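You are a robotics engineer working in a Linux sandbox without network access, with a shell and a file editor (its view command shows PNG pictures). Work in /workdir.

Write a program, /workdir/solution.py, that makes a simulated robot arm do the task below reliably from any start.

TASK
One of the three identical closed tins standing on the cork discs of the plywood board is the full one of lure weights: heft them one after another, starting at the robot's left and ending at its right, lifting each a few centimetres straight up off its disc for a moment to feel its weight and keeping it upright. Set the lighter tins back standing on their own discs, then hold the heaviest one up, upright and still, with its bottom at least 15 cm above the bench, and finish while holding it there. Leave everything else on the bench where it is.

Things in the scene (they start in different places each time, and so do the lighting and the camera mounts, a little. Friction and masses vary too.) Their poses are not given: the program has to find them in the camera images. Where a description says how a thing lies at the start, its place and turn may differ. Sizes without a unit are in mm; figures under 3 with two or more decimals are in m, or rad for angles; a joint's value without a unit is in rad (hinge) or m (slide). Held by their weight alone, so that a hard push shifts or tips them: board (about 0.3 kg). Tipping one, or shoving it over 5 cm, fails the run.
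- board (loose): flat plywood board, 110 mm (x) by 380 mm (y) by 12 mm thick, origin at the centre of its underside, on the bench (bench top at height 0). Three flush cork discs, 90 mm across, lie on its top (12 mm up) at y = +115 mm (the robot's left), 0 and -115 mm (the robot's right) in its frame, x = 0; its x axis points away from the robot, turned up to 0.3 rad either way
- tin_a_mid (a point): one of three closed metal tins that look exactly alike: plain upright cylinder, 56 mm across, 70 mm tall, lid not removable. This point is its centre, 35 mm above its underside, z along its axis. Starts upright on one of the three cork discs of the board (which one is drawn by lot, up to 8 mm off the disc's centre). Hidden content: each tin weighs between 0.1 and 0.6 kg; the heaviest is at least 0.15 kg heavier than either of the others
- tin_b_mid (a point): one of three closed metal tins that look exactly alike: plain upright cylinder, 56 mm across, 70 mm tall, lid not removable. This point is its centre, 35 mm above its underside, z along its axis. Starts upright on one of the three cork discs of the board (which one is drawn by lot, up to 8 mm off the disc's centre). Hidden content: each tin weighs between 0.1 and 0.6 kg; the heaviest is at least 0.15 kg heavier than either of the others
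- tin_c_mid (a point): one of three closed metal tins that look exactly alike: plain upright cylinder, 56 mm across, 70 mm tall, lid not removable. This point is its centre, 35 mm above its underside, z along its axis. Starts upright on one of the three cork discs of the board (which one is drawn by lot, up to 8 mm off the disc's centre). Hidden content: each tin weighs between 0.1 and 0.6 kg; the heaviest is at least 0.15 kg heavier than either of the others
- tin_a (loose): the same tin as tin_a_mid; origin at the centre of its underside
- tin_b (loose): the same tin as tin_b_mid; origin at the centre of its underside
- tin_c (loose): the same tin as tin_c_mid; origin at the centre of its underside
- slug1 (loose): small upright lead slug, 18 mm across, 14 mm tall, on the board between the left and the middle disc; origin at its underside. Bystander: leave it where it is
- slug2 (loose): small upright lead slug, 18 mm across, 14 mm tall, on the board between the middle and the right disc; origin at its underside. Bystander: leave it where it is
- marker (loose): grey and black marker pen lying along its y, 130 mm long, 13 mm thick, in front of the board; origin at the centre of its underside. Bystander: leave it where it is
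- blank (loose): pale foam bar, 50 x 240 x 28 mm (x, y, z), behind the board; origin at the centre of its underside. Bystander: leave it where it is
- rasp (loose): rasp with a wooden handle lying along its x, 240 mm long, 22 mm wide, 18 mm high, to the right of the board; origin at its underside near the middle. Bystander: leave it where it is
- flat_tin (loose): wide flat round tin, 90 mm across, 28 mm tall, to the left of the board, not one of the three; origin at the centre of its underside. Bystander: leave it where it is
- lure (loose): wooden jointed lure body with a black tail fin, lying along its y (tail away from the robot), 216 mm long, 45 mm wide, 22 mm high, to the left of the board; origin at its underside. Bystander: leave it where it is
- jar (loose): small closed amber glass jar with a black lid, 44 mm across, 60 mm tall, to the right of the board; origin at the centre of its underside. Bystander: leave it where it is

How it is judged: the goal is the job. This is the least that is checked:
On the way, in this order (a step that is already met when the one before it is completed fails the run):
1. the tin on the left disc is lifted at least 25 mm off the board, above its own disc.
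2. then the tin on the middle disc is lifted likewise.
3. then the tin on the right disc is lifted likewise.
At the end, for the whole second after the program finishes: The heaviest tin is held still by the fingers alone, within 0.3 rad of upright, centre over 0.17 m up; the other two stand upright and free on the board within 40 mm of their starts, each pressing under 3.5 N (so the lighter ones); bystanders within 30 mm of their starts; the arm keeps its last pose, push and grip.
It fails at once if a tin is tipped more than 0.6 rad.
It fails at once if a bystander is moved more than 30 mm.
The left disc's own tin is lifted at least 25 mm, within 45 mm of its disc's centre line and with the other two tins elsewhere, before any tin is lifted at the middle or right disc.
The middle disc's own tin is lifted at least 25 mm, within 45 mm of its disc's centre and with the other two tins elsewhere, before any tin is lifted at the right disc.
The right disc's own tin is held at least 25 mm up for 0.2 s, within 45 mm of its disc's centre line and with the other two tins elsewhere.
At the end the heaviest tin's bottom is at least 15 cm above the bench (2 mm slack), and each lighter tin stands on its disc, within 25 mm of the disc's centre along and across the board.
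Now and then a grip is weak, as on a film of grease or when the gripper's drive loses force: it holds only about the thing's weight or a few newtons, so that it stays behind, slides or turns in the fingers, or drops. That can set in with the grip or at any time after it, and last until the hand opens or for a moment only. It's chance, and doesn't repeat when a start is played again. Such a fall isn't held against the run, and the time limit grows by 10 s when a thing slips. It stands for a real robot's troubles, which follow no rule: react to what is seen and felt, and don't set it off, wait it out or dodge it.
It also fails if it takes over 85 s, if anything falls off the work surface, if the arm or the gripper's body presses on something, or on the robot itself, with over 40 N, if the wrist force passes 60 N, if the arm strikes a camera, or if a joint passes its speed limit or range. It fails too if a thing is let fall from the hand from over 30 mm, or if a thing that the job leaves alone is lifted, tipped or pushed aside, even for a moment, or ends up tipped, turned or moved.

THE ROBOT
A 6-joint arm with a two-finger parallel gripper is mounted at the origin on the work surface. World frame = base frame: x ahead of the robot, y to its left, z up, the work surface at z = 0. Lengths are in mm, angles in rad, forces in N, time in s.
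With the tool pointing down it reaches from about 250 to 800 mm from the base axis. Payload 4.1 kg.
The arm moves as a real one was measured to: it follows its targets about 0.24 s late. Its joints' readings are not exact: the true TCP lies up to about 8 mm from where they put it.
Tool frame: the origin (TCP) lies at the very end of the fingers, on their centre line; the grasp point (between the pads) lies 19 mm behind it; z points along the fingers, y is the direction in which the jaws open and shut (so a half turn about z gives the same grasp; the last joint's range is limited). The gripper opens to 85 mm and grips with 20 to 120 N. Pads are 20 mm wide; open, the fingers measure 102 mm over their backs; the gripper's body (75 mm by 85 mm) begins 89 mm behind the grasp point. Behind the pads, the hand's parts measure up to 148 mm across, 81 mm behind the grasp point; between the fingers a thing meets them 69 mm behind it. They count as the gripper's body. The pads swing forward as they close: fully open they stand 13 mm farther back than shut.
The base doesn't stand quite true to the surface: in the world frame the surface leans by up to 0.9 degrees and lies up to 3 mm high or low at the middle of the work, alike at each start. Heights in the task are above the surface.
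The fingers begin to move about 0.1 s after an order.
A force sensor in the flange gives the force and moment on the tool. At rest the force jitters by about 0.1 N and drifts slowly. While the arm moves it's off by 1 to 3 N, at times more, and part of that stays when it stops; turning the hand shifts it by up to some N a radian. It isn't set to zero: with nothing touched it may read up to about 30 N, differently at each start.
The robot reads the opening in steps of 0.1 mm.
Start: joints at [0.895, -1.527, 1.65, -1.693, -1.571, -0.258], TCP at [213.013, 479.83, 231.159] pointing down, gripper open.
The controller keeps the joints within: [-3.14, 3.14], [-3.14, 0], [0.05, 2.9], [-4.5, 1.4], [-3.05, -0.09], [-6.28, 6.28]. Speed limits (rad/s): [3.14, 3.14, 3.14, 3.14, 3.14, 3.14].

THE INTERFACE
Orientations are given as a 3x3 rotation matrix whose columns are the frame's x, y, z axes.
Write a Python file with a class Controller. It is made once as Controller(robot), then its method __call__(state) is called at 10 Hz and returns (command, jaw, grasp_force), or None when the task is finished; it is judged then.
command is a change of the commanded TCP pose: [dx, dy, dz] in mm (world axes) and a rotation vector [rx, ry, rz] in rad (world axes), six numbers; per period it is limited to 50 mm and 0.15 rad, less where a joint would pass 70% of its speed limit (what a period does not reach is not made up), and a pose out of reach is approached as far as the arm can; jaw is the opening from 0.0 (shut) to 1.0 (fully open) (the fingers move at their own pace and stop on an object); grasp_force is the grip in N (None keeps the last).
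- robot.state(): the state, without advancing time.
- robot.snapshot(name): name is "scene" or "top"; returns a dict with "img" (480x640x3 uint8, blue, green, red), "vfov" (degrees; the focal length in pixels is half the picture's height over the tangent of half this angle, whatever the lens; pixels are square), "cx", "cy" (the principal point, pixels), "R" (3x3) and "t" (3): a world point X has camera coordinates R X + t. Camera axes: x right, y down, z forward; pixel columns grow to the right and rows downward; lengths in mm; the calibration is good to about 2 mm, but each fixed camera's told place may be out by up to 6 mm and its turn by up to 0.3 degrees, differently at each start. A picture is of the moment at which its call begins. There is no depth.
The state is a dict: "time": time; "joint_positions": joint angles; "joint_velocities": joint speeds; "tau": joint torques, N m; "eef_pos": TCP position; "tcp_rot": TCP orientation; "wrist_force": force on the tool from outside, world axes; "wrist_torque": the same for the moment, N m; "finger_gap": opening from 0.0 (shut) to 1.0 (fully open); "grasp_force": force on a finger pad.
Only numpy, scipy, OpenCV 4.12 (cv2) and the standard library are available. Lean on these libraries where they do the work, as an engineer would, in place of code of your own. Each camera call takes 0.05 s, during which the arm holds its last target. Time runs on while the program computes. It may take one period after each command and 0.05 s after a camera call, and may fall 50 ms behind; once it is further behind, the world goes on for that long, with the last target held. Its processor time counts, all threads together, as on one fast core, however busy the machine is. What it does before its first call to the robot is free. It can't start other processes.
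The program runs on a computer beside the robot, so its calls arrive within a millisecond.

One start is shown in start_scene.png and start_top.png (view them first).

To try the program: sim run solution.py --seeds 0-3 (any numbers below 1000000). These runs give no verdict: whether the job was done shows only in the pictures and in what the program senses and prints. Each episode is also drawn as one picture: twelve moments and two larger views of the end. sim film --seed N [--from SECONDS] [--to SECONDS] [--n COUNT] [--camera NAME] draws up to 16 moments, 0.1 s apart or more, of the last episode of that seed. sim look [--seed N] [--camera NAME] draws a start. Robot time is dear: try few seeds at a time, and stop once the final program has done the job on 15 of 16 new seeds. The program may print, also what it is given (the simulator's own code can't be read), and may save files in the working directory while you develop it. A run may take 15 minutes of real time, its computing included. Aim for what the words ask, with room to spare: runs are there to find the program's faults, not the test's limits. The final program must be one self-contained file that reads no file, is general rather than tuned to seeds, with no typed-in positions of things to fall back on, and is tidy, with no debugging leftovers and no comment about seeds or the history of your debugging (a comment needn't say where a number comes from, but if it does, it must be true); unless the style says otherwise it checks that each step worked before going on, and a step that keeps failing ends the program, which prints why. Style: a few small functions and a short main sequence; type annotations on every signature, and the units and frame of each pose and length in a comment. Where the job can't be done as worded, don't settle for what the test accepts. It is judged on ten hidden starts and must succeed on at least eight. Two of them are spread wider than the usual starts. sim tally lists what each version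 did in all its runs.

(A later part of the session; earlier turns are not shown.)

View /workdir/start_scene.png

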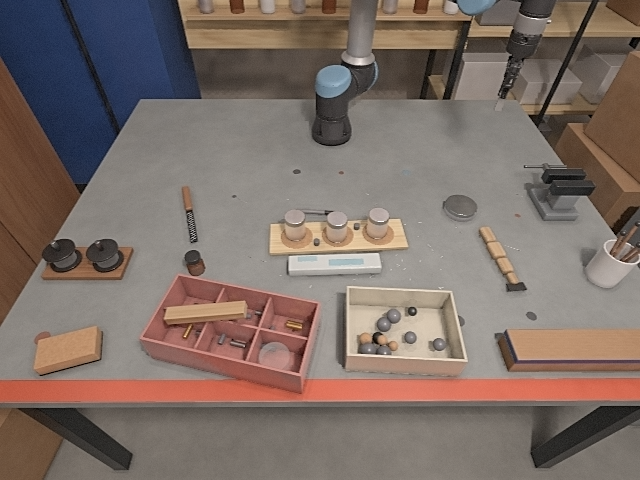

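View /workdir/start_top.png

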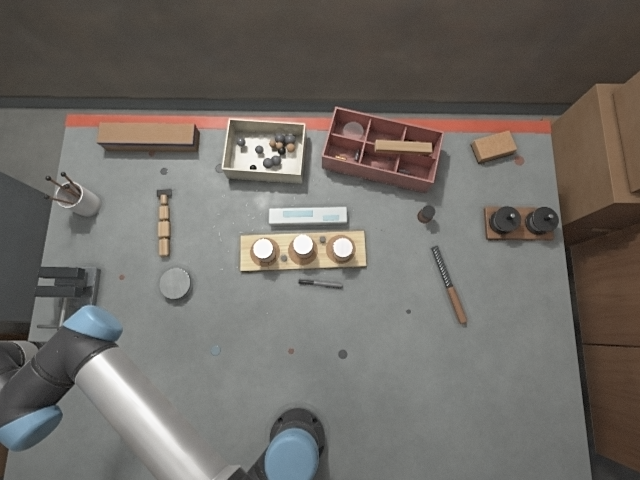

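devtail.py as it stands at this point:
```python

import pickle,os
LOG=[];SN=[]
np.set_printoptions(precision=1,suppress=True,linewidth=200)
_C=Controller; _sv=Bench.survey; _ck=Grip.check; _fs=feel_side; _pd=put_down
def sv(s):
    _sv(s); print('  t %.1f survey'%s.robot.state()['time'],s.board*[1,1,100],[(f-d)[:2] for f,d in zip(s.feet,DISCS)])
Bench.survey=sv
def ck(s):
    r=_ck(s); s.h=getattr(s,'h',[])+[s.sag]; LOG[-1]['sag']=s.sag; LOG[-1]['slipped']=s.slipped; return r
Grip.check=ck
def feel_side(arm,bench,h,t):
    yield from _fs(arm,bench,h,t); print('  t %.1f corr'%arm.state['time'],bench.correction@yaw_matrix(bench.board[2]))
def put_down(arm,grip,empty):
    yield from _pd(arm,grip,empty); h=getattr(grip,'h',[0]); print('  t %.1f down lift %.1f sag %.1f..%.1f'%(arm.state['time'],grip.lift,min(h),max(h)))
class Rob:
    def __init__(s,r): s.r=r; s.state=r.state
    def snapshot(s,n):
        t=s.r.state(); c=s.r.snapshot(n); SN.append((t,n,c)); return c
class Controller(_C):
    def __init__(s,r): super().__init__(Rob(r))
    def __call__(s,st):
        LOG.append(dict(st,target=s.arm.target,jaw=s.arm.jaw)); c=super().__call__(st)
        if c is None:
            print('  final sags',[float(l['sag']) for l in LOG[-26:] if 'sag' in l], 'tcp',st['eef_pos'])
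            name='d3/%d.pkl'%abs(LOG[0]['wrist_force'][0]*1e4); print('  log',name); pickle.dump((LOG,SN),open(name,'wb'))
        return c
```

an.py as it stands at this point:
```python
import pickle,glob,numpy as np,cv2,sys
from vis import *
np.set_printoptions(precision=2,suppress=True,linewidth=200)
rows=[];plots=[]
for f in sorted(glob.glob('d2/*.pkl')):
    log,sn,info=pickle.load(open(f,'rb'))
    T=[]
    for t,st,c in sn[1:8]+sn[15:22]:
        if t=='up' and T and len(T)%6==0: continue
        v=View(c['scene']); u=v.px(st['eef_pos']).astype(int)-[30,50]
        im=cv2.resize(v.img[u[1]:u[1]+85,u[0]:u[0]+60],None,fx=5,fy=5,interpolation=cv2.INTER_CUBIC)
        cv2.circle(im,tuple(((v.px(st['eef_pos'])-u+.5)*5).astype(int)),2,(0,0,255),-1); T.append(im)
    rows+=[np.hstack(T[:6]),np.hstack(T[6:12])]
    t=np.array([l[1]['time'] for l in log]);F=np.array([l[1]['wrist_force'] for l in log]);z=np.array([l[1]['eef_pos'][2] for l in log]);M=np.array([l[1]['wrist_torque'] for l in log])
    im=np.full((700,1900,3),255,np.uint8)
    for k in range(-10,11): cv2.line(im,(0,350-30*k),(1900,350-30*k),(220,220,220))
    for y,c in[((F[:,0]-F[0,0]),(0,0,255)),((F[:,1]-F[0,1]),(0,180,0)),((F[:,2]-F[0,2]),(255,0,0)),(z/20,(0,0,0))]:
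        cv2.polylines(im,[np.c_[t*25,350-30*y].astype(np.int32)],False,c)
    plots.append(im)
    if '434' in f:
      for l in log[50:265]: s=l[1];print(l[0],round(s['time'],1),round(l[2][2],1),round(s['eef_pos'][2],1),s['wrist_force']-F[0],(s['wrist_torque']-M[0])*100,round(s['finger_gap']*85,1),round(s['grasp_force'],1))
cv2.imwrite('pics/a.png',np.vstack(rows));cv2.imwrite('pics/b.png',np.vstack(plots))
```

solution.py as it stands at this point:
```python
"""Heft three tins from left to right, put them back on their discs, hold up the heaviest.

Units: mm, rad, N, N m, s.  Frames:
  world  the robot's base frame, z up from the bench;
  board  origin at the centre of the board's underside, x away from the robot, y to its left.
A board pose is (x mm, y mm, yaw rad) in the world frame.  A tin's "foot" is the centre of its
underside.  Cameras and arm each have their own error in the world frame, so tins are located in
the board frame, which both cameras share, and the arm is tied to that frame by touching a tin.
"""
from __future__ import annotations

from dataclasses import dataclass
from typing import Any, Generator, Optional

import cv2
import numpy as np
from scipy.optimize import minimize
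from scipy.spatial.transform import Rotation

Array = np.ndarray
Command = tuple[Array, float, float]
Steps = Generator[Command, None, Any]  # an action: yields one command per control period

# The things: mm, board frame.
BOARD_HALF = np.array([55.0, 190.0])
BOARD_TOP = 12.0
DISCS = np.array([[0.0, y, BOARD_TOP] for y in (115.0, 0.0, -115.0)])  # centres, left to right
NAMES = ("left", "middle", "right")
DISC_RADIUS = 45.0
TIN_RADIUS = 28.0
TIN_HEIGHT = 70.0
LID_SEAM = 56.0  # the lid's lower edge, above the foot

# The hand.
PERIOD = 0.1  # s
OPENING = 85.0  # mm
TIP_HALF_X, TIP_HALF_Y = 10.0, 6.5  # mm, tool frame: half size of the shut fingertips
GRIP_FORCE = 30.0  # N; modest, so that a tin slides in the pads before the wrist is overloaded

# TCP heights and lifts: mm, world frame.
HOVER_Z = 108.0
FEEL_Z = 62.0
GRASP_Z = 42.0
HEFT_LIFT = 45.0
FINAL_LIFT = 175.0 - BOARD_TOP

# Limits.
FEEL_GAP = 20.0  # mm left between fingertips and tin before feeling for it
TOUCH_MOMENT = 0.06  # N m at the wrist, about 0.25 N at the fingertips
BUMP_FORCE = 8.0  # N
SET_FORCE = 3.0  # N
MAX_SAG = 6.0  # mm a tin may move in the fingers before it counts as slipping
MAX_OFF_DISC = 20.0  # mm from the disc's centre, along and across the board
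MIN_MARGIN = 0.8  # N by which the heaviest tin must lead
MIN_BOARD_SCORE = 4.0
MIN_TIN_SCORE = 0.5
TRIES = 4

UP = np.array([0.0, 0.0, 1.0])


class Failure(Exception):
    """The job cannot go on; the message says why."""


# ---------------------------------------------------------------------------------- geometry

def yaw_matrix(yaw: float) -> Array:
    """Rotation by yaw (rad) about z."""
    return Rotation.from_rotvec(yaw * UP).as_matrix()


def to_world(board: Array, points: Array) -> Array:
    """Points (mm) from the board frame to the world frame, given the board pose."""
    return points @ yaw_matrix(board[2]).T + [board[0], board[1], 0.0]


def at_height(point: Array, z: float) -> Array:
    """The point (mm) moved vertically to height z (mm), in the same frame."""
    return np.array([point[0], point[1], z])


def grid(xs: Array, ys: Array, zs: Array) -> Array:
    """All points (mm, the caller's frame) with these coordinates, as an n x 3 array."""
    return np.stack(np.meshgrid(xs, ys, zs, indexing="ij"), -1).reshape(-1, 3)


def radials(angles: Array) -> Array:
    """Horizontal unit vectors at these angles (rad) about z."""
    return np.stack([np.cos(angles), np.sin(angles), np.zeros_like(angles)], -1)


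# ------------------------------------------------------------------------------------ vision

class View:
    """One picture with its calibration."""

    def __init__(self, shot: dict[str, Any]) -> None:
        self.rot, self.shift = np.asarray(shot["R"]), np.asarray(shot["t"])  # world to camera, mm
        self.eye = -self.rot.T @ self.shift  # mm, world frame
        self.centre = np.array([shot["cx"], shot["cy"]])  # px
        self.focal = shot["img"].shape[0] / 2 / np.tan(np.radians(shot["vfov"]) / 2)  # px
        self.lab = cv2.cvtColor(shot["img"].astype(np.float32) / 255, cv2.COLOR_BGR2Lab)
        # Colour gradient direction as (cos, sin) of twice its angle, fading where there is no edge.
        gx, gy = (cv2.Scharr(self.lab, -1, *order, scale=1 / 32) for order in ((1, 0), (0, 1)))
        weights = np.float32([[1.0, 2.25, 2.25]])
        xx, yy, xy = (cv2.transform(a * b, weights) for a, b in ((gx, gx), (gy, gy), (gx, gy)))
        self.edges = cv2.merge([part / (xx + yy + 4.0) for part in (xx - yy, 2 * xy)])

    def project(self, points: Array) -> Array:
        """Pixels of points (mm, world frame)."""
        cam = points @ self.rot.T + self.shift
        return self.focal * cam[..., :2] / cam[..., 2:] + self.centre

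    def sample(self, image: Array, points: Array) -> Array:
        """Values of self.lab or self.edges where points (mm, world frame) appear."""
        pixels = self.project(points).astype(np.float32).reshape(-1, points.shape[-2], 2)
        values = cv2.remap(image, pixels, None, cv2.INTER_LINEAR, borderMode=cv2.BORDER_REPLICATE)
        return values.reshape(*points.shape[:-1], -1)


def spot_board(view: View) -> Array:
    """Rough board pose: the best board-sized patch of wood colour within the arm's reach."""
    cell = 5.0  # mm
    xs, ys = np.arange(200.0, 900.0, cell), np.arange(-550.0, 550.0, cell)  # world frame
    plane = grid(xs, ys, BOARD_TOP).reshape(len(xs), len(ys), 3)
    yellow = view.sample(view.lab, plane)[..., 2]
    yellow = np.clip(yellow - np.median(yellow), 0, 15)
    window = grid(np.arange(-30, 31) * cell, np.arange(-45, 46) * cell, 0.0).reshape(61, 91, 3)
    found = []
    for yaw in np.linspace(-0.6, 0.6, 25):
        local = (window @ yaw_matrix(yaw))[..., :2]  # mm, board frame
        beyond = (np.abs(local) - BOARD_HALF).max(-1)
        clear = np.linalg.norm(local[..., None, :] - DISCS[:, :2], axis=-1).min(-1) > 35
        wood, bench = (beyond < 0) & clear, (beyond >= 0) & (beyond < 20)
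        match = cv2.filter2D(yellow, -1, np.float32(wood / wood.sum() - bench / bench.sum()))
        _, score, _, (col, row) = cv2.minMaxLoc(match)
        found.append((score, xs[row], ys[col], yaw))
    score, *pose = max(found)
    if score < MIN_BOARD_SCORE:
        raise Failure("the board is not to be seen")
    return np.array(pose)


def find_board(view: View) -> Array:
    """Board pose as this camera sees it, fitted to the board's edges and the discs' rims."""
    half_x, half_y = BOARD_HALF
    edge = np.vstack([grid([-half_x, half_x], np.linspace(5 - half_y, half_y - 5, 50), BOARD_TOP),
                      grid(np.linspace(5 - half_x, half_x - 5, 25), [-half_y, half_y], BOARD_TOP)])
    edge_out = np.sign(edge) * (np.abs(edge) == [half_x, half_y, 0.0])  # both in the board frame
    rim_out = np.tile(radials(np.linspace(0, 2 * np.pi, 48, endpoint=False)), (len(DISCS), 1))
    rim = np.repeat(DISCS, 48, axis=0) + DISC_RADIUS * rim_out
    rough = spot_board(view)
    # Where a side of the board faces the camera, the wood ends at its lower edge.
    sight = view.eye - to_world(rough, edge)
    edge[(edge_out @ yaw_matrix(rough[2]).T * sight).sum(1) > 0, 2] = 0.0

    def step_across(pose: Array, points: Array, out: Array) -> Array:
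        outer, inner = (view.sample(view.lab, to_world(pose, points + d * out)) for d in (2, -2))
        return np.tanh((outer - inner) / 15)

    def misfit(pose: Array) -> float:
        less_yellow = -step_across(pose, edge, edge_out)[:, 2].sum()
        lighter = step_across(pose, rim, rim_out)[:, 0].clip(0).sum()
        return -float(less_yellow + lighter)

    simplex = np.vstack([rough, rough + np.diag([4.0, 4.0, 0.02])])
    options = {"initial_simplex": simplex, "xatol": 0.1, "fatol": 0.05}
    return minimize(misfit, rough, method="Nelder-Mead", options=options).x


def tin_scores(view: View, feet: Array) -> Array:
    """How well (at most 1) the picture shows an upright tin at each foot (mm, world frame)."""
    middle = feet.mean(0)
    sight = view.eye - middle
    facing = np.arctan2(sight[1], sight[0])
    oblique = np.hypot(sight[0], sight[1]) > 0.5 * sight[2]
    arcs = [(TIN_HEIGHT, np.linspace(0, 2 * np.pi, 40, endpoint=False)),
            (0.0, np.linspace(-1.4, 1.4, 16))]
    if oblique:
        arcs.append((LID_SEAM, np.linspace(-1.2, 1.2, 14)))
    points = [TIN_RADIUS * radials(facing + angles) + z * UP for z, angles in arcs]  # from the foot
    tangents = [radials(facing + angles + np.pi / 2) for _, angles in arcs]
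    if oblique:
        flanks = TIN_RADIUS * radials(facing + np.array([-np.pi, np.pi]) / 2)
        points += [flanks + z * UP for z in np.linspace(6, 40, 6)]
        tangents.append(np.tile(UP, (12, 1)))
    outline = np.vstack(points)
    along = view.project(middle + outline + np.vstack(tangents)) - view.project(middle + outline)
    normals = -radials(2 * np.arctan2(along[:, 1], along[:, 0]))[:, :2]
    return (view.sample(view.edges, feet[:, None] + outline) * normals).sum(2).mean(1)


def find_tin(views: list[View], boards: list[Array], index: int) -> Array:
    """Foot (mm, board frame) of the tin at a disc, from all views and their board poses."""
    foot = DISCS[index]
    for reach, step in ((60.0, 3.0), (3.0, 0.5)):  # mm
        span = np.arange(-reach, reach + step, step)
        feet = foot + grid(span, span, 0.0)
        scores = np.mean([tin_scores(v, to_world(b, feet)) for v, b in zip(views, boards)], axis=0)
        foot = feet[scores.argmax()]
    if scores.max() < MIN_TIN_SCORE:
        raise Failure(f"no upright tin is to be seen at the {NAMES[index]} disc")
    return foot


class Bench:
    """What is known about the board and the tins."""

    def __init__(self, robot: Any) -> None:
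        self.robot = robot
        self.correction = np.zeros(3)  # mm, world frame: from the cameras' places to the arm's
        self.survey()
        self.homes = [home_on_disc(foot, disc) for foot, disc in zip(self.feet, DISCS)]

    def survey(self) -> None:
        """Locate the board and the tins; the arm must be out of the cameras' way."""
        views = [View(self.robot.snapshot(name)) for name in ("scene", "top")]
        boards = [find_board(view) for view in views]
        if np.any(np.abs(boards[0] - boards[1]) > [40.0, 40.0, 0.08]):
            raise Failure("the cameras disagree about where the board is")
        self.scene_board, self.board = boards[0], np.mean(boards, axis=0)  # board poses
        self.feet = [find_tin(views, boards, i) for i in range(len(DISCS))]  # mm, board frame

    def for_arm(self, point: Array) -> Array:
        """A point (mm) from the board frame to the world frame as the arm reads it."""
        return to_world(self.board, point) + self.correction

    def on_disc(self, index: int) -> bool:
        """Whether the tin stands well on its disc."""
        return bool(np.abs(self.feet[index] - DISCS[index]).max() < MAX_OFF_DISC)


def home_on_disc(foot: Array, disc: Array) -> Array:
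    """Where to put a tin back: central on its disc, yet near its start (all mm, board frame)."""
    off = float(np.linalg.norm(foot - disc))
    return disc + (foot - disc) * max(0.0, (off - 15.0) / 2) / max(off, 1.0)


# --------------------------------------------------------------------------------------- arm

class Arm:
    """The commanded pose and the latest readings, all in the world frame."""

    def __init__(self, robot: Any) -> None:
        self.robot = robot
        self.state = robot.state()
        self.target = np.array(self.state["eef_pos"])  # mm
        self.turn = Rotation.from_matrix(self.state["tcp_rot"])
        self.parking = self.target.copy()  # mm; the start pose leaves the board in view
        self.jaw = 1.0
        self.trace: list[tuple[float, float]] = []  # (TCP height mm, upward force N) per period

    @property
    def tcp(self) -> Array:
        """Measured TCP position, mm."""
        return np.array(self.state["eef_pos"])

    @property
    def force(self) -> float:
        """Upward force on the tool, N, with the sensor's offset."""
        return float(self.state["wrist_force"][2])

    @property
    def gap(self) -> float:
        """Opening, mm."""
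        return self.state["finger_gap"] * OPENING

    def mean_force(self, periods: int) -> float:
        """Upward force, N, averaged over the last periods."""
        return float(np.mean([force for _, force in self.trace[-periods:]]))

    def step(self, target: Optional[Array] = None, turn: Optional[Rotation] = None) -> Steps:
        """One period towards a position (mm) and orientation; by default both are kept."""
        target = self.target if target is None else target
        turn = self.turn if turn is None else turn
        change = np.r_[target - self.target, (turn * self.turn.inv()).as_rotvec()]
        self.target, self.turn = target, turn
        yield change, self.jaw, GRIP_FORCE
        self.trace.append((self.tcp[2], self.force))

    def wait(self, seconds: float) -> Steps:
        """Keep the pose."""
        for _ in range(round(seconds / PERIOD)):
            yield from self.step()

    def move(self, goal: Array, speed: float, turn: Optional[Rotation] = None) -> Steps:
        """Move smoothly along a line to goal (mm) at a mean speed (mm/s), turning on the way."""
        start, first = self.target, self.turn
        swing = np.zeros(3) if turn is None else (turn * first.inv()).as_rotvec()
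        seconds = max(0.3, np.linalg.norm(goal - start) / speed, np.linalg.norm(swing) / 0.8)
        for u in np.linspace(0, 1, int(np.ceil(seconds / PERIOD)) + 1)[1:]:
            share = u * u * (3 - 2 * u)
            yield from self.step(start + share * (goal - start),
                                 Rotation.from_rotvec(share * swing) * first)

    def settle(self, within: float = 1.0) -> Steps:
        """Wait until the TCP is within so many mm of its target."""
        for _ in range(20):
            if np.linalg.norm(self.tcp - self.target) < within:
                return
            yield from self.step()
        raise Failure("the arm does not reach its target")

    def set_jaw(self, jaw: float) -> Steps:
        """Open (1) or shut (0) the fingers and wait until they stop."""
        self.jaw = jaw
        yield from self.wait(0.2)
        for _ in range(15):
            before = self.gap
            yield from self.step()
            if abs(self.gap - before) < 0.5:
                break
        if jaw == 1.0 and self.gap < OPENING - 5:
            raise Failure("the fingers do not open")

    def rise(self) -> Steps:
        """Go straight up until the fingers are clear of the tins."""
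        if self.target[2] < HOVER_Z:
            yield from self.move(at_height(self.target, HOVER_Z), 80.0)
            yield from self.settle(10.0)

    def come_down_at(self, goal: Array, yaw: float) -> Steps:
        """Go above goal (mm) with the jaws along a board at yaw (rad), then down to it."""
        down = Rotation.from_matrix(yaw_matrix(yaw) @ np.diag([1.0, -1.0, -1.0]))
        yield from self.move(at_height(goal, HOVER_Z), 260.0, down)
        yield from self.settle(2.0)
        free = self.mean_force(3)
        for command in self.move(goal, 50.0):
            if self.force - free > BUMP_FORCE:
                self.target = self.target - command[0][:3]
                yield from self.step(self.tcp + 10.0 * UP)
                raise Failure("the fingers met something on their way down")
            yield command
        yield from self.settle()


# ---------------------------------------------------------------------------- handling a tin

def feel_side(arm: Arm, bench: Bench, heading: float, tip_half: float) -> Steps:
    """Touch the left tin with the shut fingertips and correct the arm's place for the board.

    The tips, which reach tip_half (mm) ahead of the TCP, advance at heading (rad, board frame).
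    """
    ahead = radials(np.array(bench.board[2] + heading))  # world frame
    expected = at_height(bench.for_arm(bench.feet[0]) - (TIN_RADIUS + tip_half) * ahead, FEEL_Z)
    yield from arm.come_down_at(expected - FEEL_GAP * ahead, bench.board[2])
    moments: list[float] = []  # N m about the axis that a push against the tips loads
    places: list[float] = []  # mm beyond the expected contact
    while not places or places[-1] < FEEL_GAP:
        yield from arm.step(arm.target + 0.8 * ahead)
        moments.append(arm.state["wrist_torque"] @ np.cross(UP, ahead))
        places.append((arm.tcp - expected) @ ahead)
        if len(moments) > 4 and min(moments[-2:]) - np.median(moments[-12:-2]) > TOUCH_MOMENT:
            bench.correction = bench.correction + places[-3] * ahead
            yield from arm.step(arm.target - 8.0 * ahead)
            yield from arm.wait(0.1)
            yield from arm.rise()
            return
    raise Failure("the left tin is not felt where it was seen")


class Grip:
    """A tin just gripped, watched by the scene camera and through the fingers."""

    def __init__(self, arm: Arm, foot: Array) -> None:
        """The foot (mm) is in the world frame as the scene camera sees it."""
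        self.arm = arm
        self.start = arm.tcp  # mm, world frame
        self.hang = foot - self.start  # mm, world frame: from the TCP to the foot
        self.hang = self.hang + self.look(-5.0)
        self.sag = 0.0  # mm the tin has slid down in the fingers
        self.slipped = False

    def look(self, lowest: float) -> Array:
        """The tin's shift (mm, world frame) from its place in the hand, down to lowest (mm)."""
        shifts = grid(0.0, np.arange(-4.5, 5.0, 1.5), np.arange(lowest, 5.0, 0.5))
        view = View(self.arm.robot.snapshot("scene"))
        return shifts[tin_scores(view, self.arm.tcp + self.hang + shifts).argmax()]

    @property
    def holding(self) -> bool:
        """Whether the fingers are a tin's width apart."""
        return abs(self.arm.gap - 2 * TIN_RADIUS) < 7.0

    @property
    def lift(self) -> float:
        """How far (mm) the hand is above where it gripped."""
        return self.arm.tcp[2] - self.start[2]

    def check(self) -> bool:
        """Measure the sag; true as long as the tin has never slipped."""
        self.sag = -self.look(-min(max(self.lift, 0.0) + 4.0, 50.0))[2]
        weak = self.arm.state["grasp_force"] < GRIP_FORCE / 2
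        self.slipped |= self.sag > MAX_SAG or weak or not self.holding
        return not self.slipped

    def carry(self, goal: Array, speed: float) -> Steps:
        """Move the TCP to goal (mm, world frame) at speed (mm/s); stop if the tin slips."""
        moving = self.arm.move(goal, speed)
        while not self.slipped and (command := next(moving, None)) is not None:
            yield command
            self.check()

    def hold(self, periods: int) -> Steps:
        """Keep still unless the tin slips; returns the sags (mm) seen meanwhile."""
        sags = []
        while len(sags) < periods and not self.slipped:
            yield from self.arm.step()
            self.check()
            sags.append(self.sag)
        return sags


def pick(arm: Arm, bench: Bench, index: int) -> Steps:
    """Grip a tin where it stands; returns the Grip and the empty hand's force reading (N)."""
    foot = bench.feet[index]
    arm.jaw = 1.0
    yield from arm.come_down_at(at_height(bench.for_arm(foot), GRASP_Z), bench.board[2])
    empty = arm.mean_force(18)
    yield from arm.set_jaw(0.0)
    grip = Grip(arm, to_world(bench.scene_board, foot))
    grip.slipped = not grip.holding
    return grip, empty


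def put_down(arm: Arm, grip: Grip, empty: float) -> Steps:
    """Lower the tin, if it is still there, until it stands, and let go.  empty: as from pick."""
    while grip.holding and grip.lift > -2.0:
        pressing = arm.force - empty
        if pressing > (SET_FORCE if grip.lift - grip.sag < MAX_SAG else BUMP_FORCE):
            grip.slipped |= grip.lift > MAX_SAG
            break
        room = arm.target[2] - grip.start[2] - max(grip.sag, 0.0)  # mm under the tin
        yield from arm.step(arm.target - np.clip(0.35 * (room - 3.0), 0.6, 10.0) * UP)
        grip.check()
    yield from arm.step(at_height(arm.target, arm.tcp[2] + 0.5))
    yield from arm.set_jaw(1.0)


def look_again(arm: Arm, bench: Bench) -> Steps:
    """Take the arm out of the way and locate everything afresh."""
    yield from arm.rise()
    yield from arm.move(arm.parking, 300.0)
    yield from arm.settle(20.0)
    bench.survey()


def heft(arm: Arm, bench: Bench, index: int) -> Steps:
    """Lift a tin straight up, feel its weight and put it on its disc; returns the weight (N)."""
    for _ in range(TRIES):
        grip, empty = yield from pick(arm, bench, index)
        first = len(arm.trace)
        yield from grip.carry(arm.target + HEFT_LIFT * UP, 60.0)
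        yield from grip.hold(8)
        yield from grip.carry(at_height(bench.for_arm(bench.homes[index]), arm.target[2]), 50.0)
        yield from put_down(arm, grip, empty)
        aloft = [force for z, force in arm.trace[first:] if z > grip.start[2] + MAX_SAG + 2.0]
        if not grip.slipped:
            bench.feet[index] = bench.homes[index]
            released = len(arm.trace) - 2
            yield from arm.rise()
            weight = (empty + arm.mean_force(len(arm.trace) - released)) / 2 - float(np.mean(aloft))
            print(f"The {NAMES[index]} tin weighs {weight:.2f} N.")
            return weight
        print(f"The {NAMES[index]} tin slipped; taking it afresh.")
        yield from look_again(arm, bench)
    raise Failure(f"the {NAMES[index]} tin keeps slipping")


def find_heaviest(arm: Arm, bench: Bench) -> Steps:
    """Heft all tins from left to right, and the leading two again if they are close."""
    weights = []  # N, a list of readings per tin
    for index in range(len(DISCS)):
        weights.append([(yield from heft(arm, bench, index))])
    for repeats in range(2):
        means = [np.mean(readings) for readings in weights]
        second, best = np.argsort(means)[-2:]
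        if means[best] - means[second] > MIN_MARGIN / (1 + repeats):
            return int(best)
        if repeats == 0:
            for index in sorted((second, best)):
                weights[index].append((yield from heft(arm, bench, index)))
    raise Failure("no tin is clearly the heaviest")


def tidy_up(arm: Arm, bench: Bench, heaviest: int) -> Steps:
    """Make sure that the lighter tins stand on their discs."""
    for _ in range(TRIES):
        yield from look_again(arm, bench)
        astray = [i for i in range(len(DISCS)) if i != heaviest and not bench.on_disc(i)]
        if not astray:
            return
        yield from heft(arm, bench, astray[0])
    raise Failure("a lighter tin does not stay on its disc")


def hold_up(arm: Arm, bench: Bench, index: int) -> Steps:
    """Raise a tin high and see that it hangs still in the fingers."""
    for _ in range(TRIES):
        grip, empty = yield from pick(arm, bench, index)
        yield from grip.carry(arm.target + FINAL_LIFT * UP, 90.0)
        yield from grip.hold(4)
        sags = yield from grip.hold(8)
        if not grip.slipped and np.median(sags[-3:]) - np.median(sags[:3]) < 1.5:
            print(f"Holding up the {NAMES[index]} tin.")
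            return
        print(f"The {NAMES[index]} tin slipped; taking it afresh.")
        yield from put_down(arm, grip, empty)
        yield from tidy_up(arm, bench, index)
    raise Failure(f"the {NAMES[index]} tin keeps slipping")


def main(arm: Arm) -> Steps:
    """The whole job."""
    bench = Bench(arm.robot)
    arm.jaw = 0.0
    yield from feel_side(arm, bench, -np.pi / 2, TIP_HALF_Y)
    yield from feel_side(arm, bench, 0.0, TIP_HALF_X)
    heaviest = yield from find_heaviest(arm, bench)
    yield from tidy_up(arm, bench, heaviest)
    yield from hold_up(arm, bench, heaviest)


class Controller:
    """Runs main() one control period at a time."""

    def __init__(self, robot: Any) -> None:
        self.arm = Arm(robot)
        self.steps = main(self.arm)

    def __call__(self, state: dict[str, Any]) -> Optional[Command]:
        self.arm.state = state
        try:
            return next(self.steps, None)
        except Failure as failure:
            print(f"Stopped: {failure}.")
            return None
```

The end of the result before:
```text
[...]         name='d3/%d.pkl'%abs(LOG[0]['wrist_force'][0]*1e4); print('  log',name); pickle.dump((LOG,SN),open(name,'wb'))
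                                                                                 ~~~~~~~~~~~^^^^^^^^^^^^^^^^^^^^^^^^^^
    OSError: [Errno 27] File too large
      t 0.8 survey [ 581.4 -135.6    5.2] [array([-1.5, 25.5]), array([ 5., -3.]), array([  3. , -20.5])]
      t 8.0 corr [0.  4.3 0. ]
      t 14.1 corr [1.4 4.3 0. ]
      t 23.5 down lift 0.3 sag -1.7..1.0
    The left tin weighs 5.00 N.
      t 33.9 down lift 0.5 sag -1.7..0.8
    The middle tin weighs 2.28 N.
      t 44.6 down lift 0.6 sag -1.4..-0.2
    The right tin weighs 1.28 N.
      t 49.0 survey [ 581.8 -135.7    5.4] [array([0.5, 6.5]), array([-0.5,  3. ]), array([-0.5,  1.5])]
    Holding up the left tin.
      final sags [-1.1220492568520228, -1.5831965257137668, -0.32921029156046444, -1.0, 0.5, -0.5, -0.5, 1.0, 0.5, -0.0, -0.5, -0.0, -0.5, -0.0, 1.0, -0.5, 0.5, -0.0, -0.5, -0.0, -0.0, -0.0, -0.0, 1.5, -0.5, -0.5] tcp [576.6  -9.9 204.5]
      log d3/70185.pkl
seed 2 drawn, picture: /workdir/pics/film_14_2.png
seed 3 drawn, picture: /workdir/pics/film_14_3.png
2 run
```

```bash
cd /workdir; rm d3/*; sed -i 's/TIP_HALF_X, TIP_HALF_Y = 10.0, 6.5/TIP_HALF_X, TIP_HALF_Y = 10.0, 8.5/; s/places\[-3\] \* ahead/places[-2] * ahead/' solution.py
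python3 - <<'E'
s=open('devtail.py').read()
s=s.replace("SN.append((t,n,c)); return c","""d=dict(c)
        if t['eef_pos'][1]<400:
            p=c['R']@t['eef_pos']+c['t']; u=(387*p[:2]/p[2]+[c['cx'],c['cy']]).astype(int)-[40,45]
            d['img']=c['img'][u[1]:u[1]+110,u[0]:u[0]+80].copy(); d['u']=u
        SN.append((t,n,d)); return c""")
open('devtail.py','w').write(s)
E
cat solution.py devtail.py > dev.py; sim film --seed 2 --from 27 --to 33 --n 12 --camera scene; sim run dev.py --seeds 4-7
```

```text
picture: /workdir/pics/part_0_2.png
seed 4: ran (59.6 s, 0.8 s of it while the program computed)
  peaks (forces smoothed over 0.04 s; joint_speed as a share of its limit): {'wrist_N': 17.38, 'joint_speed': 0.36}
  printed:
      t 0.5 survey [491.6 -57.  -25.1] [array([-4., -4.]), array([-5.5, -7. ]), array([0. , 2.5])]
      t 7.4 corr [-0.   4.3  0. ]
      t 14.4 corr [9.3 4.3 0. ]
      t 23.6 down lift 0.5 sag -0.9..1.7
    The left tin weighs 1.34 N.
      t 34.3 down lift 0.5 sag 0.1..2.8
    The middle tin weighs 4.89 N.
      t 44.7 down lift 0.4 sag -2.4..1.3
    The right tin weighs 2.14 N.
      t 48.6 survey [491.7 -56.9 -25.1] [array([ 1.5, -0.5]), array([ 0.5, -0.5]), array([0. , 1.5])]
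    Holding up the middle tin.
      final sags [-0.8882771769627098, 0.13656860456898556, 1.3460949200303602, 1.0, 0.5, 1.0, 1.0, 2.0, 1.0, 1.5, 2.0, 2.0, 2.0, 2.0, 2.0, 2.0, 2.0, 2.0, 2.0, 2.0, 2.0, 2.0, 2.0, 2.0, 2.0, 2.0] tcp [502.  -55.6 204.6]
      log d3/176558.pkl
seed 5: ran (58.33 s, 0.83 s of it while the program computed)
  peaks (forces smoothed over 0.04 s; joint_speed as a share of its limit): {'wrist_N': 18.2, 'joint_speed': 0.33}
  printed:
      t 0.5 survey [474.9 106.2 -12.6] [array([-14. ,  22.5]), array([-3.5,  5.5]), array([1.5, 5. ])]
      t 7.2 corr [0.  2.7 0. ]
      t 13.5 corr [3.7 2.7 0. ]
      t 23.0 down lift 0.2 sag -2.3..1.7
    The left tin weighs 2.58 N.
      t 33.4 down lift 0.3 sag -4.6..1.7
    The middle tin weighs 1.58 N.
      t 44.1 down lift 0.4 sag -0.1..3.7
    The right tin weighs 4.53 N.
      t 47.5 survey [474.9 106.3 -12.9] [array([-3.,  4.]), array([-0.5,  0. ]), array([-0.5,  1. ])]
    Holding up the right tin.
      final sags [0.5484421664062111, 0.577430064105009, 1.3307843444994134, 1.0, 0.5, 1.5, 2.0, 1.5, 2.5, 3.0, 4.0, 3.0, 3.5, 3.0, 4.0, 3.0, 3.5, 3.5, 3.0, 3.0, 3.0, 3.0, 3.0, 3.0, 3.0, 3.0] tcp [463.6  -4.5 204.6]
      log d3/32346.pkl
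seed 6: ran (70.3 s, 1.1 s of it while the program computed)
  peaks (forces smoothed over 0.04 s; joint_speed as a share of its limit): {'wrist_N': 13.83, 'joint_speed': 0.32}
  printed:
      t 0.5 survey [551.   -1.7  -6.8] [array([-5. , 24.5]), array([ 2., -5.]), array([-5.,  5.])]
      t 7.3 corr [0.  3.5 0. ]
      t 13.7 corr [4.5 3.5 0. ]
      t 23.1 down lift 0.2 sag -1.8..0.2
    The left tin weighs 4.56 N.
      t 33.5 down lift 0.5 sag -2.3..0.5
    The middle tin weighs 1.55 N.
      t 40.6 down lift 13.5 sag -0.5..13.4
    The right tin slipped; taking it afresh.
      t 44.2 survey [551.2  -1.6  -6.9] [array([0., 4.]), array([-0.5,  0. ]), array([-5. ,  6.5])]
      t 55.7 down lift 0.3 sag -1.4..0.9
    The right tin weighs 2.99 N.
      t 59.7 survey [551.1  -1.6  -6.8] [array([0., 4.]), array([0., 0.]), array([0. , 2.5])]
    Holding up the left tin.
      final sags [-0.4924100896577386, 1.0643733831415219, 0.7879937507611245, 1.0, 1.5, 1.5, 1.5, 0.5, 1.0, 1.0, 1.5, 1.0, 1.5, 1.5, 2.0, 1.5, 1.0, 1.5, 1.5, 1.5, 1.5, 1.5, 1.5, 1.5, 1.5, 1.5] tcp [563.7 120.4 204.6]
      log d3/75514.pkl
seed 7: ran (68.58 s, 1.07 s of it while the program computed)
  peaks (forces smoothed over 0.04 s; joint_speed as a share of its limit): {'wrist_N': 12.66, 'joint_speed': 0.33}
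  printed:
      t 0.5 survey [509.1  33.3 -16. ] [array([13., 32.]), array([-4.5,  1. ]), array([-0.5,  0. ])]
      t 7.4 corr [-0.  2.  0.]
      t 13.9 corr [5.2 2.  0. ]
      t 23.3 down lift 0.4 sag -1.0..2.1
    The left tin weighs 5.46 N.
      t 29.5 down lift -1.8 sag -2.5..0.3
    The middle tin slipped; taking it afresh.
      t 32.9 survey [509.3  33.3 -16. ] [array([5., 9.]), array([-4.5,  1.5]), array([-0.5,  0. ])]
      t 43.9 down lift 0.4 sag -1.1..1.1
    The middle tin weighs 2.41 N.
      t 54.3 down lift 0.5 sag -1.8..1.0
    The right tin weighs 1.59 N.
      t 58.1 survey [509.5  33.3 -16. ] [array([4.5, 8.5]), array([0. , 0.5]), array([0. , 2.5])]
    Holding up the left tin.
      final sags [-1.0283737619014204, -0.4719511511286498, -0.7556204617762887, -0.0, 0.5, 0.5, 1.0, 1.5, 1.0, 1.0, 0.5, 1.5, 1.0, 1.5, 1.0, 1.0, 1.5, 1.5, 1.5, 1.5, 1.5, 1.5, 1.5, 1.0, 1.5, 1.5] tcp [538.8 155.6 204.5]
      log d3/41589.pkl
seed 4 drawn, picture: /workdir/pics/film_18_4.png
seed 5 drawn, picture: /workdir/pics/film_18_5.png
seed 6 drawn, picture: /workdir/pics/film_18_6.png
seed 7 drawn, picture: /workdir/pics/film_18_7.png
4 run
```

View /workdir/pics/part_0_2.png

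View /workdir/pics/film_18_6.png

```bash
cd /workdir; cat > lg.py <<'E'
import pickle,sys,numpy as np,cv2
np.set_printoptions(precision=1,suppress=True,linewidth=200)
L,S=pickle.load(open(f'd3/{sys.argv[1]}.pkl','rb'));a,b=map(float,sys.argv[2:4])
for l in L:
    if a<=l['time']<=b: print('%.2f tz %.1f z %.1f fz %.1f gap %.1f gf %.1f'%(l['time'],l['target'][2],l['eef_pos'][2],l['wrist_force'][2]-L[0]['wrist_force'][2],l['finger_gap']*85,l['grasp_force']),'sag %.1f'%l['sag'] if 'sag' in l else '',l.get('slipped',''))
T=[cv2.putText(cv2.resize(c['img'],(240,330),interpolation=cv2.INTER_CUBIC),'%.1f'%t['time'],(5,20),0,.6,(0,255,255)) for t,n,c in S if a<=t['time']<=b and 'u' in c]
T=T[::max(1,-(-len(T)//24))]; T+=[0*T[0]]*(-len(T)%8); cv2.imwrite('pics/a.png',np.vstack([np.hstack(T[i:i+8]) for i in range(0,len(T),8)]))
E
python3 lg.py 41589 26 30; python3 lg.py 32346 28 34;  python3 lg.py 75514 36.5 41
```

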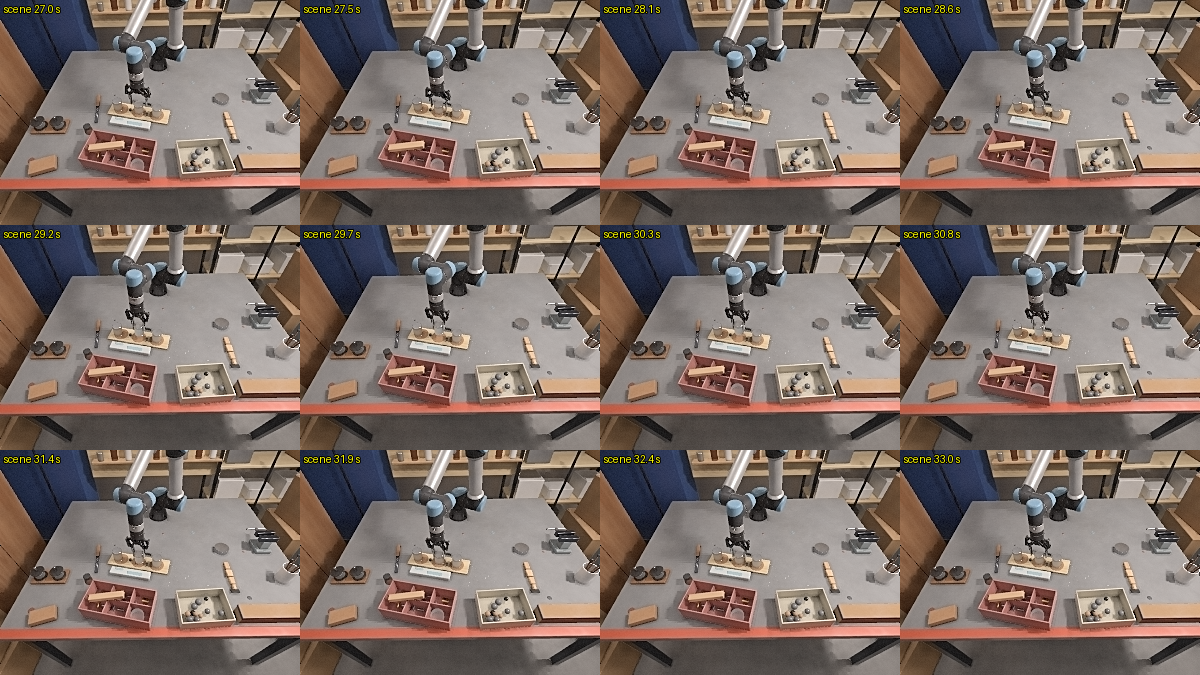

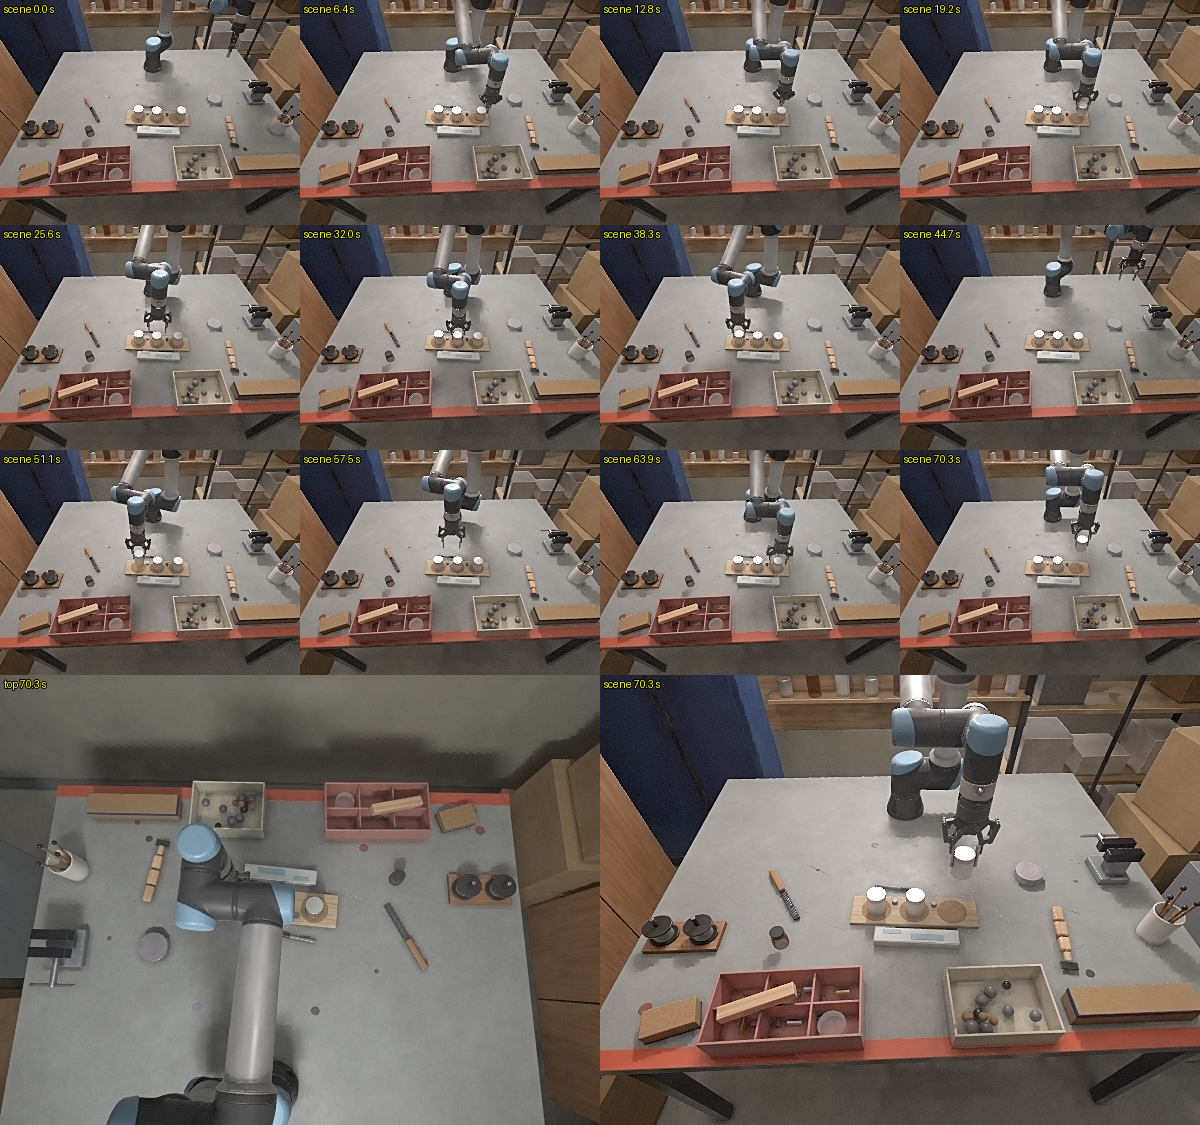

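```text
26.08 tz 68.0 z 83.6 fz 0.5 gap 85.0 gf 0.0  
26.18 tz 61.2 z 76.9 fz -0.5 gap 85.0 gf 0.0  
26.28 tz 55.1 z 70.2 fz 0.5 gap 85.0 gf 0.0  
26.38 tz 49.8 z 63.6 fz 1.1 gap 85.0 gf 0.0  
26.48 tz 45.7 z 57.5 fz 0.5 gap 85.0 gf 0.0  
26.58 tz 43.0 z 52.3 fz 0.2 gap 85.0 gf 0.0  
26.68 tz 42.0 z 48.0 fz 0.0 gap 85.0 gf 0.0  
26.78 tz 42.0 z 45.1 fz -0.2 gap 85.0 gf 0.0  
26.88 tz 42.0 z 43.5 fz 0.2 gap 85.0 gf 0.0  
26.98 tz 42.0 z 42.7 fz -0.1 gap 85.0 gf 0.0  
27.08 tz 42.0 z 42.3 fz 0.5 gap 85.0 gf 0.0  
27.18 tz 42.0 z 42.1 fz 0.2 gap 71.7 gf 0.0  
27.28 tz 42.0 z 42.0 fz 1.4 gap 56.7 gf 0.8  
27.38 tz 42.0 z 42.4 fz 6.7 gap 54.4 gf 32.6  
27.48 tz 42.0 z 42.4 fz 3.5 gap 54.4 gf 32.4  
27.63 tz 43.9 z 42.2 fz -0.0 gap 55.2 gf 8.6 sag -1.0 True
27.78 tz 43.3 z 42.9 fz -0.0 gap 55.4 gf 7.3 sag -0.0 True
27.93 tz 42.7 z 43.3 fz -0.1 gap 55.4 gf 7.2 sag 0.3 True
28.08 tz 42.1 z 43.1 fz 1.0 gap 55.4 gf 7.3 sag 0.1 True
28.23 tz 41.5 z 42.6 fz 1.7 gap 55.4 gf 7.3 sag -0.4 True
28.38 tz 40.9 z 42.0 fz 1.1 gap 55.4 gf 7.3 sag -0.5 True
28.53 tz 40.3 z 41.4 fz 1.3 gap 55.4 gf 7.3 sag -1.5 True
28.68 tz 39.7 z 40.8 fz 1.1 gap 55.4 gf 7.3 sag -2.0 True
28.83 tz 39.1 z 40.2 fz 0.8 gap 55.4 gf 7.3 sag -2.5 True
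28.98 tz 40.7 z 39.7 fz 0.9 gap 55.4 gf 7.3  
29.08 tz 40.7 z 39.8 fz -0.2 gap 55.4 gf 7.2  
29.18 tz 40.7 z 40.3 fz 0.4 gap 68.7 gf 0.0  
29.28 tz 40.7 z 40.5 fz 0.3 gap 83.6 gf 0.0  
29.38 tz 40.7 z 40.6 fz 0.1 gap 85.0 gf 0.0  
29.48 tz 40.7 z 40.7 fz 0.3 gap 85.0 gf 0.0  
29.58 tz 43.0 z 40.7 fz -0.2 gap 85.0 gf 0.0  
29.68 tz 49.2 z 41.6 fz -0.5 gap 85.0 gf 0.0  
29.78 tz 58.2 z 44.3 fz -0.4 gap 85.0 gf 0.0  
29.88 tz 68.8 z 49.7 fz -1.7 gap 85.0 gf 0.0  
29.98 tz 79.9 z 57.3 fz 0.3 gap 85.0 gf 0.0  
28.07 tz 80.0 z 66.8 fz -1.4 gap 54.4 gf 31.9 sag -3.1 False
28.22 tz 85.1 z 74.4 fz -1.6 gap 54.4 gf 31.9 sag -2.0 False
28.37 tz 87.0 z 80.6 fz -1.5 gap 54.4 gf 31.9 sag -2.2 False
28.52 tz 87.0 z 84.5 fz -1.3 gap 54.4 gf 31.9 sag -2.4 False
28.67 tz 87.0 z 86.1 fz -1.3 gap 54.4 gf 31.9 sag -2.7 False
28.82 tz 87.0 z 86.6 fz -1.4 gap 54.4 gf 31.9 sag -2.2 False
28.97 tz 87.0 z 86.8 fz -1.5 gap 54.4 gf 31.9 sag -2.1 False
29.12 tz 87.0 z 86.9 fz -1.6 gap 54.4 gf 31.9 sag -2.0 False
29.27 tz 87.0 z 86.9 fz -1.6 gap 54.4 gf 31.9 sag -2.0 False
29.42 tz 87.0 z 86.9 fz -1.7 gap 54.4 gf 31.9 sag -2.0 False
29.57 tz 87.0 z 86.9 fz -1.5 gap 54.4 gf 31.9 sag -2.0 False
29.72 tz 87.0 z 86.9 fz -1.5 gap 54.4 gf 31.9 sag -3.5 False
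29.87 tz 87.0 z 86.9 fz -1.6 gap 54.4 gf 31.9 sag -1.0 False
30.02 tz 87.0 z 86.9 fz -1.2 gap 54.4 gf 31.9 sag -3.0 False
30.17 tz 77.0 z 86.6 fz -1.3 gap 54.4 gf 31.9 sag -2.2 False
30.32 tz 67.0 z 81.6 fz -1.0 gap 54.4 gf 31.9 sag -2.8 False
30.47 tz 59.4 z 73.3 fz -0.6 gap 54.4 gf 31.9 sag -3.5 False
30.62 tz 54.5 z 65.2 fz -0.8 gap 54.4 gf 31.9 sag -3.2 False
30.77 tz 51.3 z 58.7 fz -1.3 gap 54.4 gf 31.9 sag -0.7 False
30.92 tz 49.2 z 54.1 fz -1.7 gap 54.4 gf 31.9 sag -3.3 False
31.07 tz 47.9 z 51.1 fz -0.9 gap 54.4 gf 31.9 sag -4.3 False
31.22 tz 47.0 z 49.1 fz -1.3 gap 54.4 gf 31.9 sag 1.7 False
31.37 tz 46.4 z 47.7 fz -0.9 gap 54.4 gf 31.9 sag -0.2 False
31.52 tz 45.8 z 46.8 fz -1.1 gap 54.4 gf 31.9 sag -2.0 False
31.67 tz 45.2 z 46.2 fz -1.7 gap 54.4 gf 31.9 sag 0.3 False
31.82 tz 44.6 z 45.5 fz -1.2 gap 54.4 gf 31.9 sag -2.4 False
31.97 tz 44.0 z 44.9 fz -1.1 gap 54.4 gf 31.9 sag 0.1 False
32.12 tz 43.4 z 44.3 fz -1.3 gap 54.4 gf 31.9 sag -0.5 False
32.27 tz 42.8 z 43.7 fz -1.0 gap 54.4 gf 31.9 sag -3.7 False
32.42 tz 42.2 z 43.1 fz -1.0 gap 54.4 gf 31.9 sag -1.3 False
32.57 tz 41.6 z 42.5 fz -0.7 gap 54.4 gf 31.9 sag -0.4 False
32.72 tz 41.0 z 42.3 fz 9.1 gap 54.4 gf 32.7 sag -1.0 False
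32.87 tz 42.8 z 42.2 fz 15.8 gap 54.4 gf 33.4  
32.97 tz 42.8 z 42.3 fz 4.1 gap 54.4 gf 32.5  
33.07 tz 42.8 z 42.3 fz 0.6 gap 67.7 gf 0.0  
33.17 tz 42.8 z 42.5 fz 0.4 gap 82.6 gf 0.0  
33.27 tz 42.8 z 42.6 fz 0.1 gap 85.0 gf 0.0  
33.37 tz 42.8 z 42.7 fz -0.0 gap 85.0 gf 0.0  
33.47 tz 45.0 z 42.8 fz -0.1 gap 85.0 gf 0.0  
33.57 tz 51.0 z 43.6 fz -0.5 gap 85.0 gf 0.0  
33.67 tz 59.7 z 46.3 fz -1.0 gap 85.0 gf 0.0  
33.77 tz 70.0 z 51.5 fz -0.0 gap 85.0 gf 0.0  
33.87 tz 80.8 z 58.9 fz -0.3 gap 85.0 gf 0.0  
33.97 tz 91.1 z 67.9 fz 0.3 gap 85.0 gf 0.0  
36.51 tz 55.1 z 70.2 fz 0.8 gap 85.0 gf 0.0  
36.61 tz 49.8 z 63.6 fz 0.1 gap 85.0 gf 0.0  
36.71 tz 45.7 z 57.5 fz 0.7 gap 85.0 gf 0.0  
36.81 tz 43.0 z 52.2 fz 0.4 gap 85.0 gf 0.0  
36.91 tz 42.0 z 48.0 fz -0.1 gap 85.0 gf 0.0  
37.01 tz 42.0 z 45.1 fz 0.9 gap 85.0 gf 0.0  
37.11 tz 42.0 z 43.4 fz 0.2 gap 85.0 gf 0.0  
37.21 tz 42.0 z 42.7 fz -0.0 gap 85.0 gf 0.0  
37.31 tz 42.0 z 42.3 fz -0.3 gap 85.0 gf 0.0  
37.41 tz 42.0 z 42.1 fz -0.2 gap 71.7 gf 0.0  
37.51 tz 42.0 z 42.1 fz 0.8 gap 56.7 gf 0.0  
37.61 tz 42.0 z 42.4 fz 5.4 gap 54.2 gf 33.4  
37.71 tz 42.0 z 42.4 fz 3.9 gap 54.2 gf 33.2  
37.86 tz 43.9 z 42.4 fz 1.8 gap 54.2 gf 33.3 sag 0.5 False
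38.01 tz 49.0 z 42.9 fz -2.5 gap 54.2 gf 32.4 sag -0.5 False
38.16 tz 56.2 z 46.1 fz -2.9 gap 54.1 gf 32.0 sag 2.7 False
38.31 tz 64.5 z 51.6 fz -3.0 gap 53.9 gf 32.0 sag 8.2 True
38.46 tz 60.7 z 58.6 fz -1.7 gap 53.7 gf 33.0 sag 12.6 True
38.61 tz 59.8 z 60.5 fz -2.6 gap 53.7 gf 33.0 sag 12.1 True
38.76 tz 59.0 z 60.1 fz -2.2 gap 53.7 gf 33.0 sag 12.7 True
38.91 tz 58.4 z 59.3 fz -2.7 gap 53.7 gf 33.0 sag 13.4 True
39.06 tz 57.8 z 58.6 fz -2.1 gap 53.7 gf 33.0 sag 13.2 True
39.21 tz 57.2 z 58.0 fz -2.2 gap 53.7 gf 33.0 sag 13.1 True
39.36 tz 56.6 z 57.3 fz -2.5 gap 53.7 gf 33.0 sag 12.9 True
39.51 tz 56.0 z 56.8 fz -2.1 gap 53.7 gf 33.0 sag 12.8 True
39.66 tz 55.4 z 56.2 fz -2.0 gap 53.7 gf 33.0 sag 12.7 True
39.81 tz 54.8 z 55.6 fz 0.5 gap 53.7 gf 33.4 sag 12.2 True
39.96 tz 54.2 z 55.5 fz 8.0 gap 53.7 gf 33.9 sag 13.1 True
40.11 tz 56.0 z 55.4 fz 13.1 gap 53.7 gf 34.4  
40.21 tz 56.0 z 55.5 fz 3.7 gap 53.7 gf 33.7  
40.31 tz 56.0 z 55.5 fz 0.8 gap 67.1 gf 0.0  
40.41 tz 56.0 z 55.7 fz 0.4 gap 82.0 gf 0.0  
40.51 tz 56.0 z 55.9 fz 0.5 gap 85.0 gf 0.0  
40.61 tz 56.0 z 55.9 fz 0.3 gap 85.0 gf 0.0  
40.71 tz 58.9 z 56.0 fz 0.4 gap 85.0 gf 0.0  
40.81 tz 66.3 z 57.1 fz -0.6 gap 85.0 gf 0.0  
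40.91 tz 76.5 z 60.4 fz -0.8 gap 85.0 gf 0.0
```

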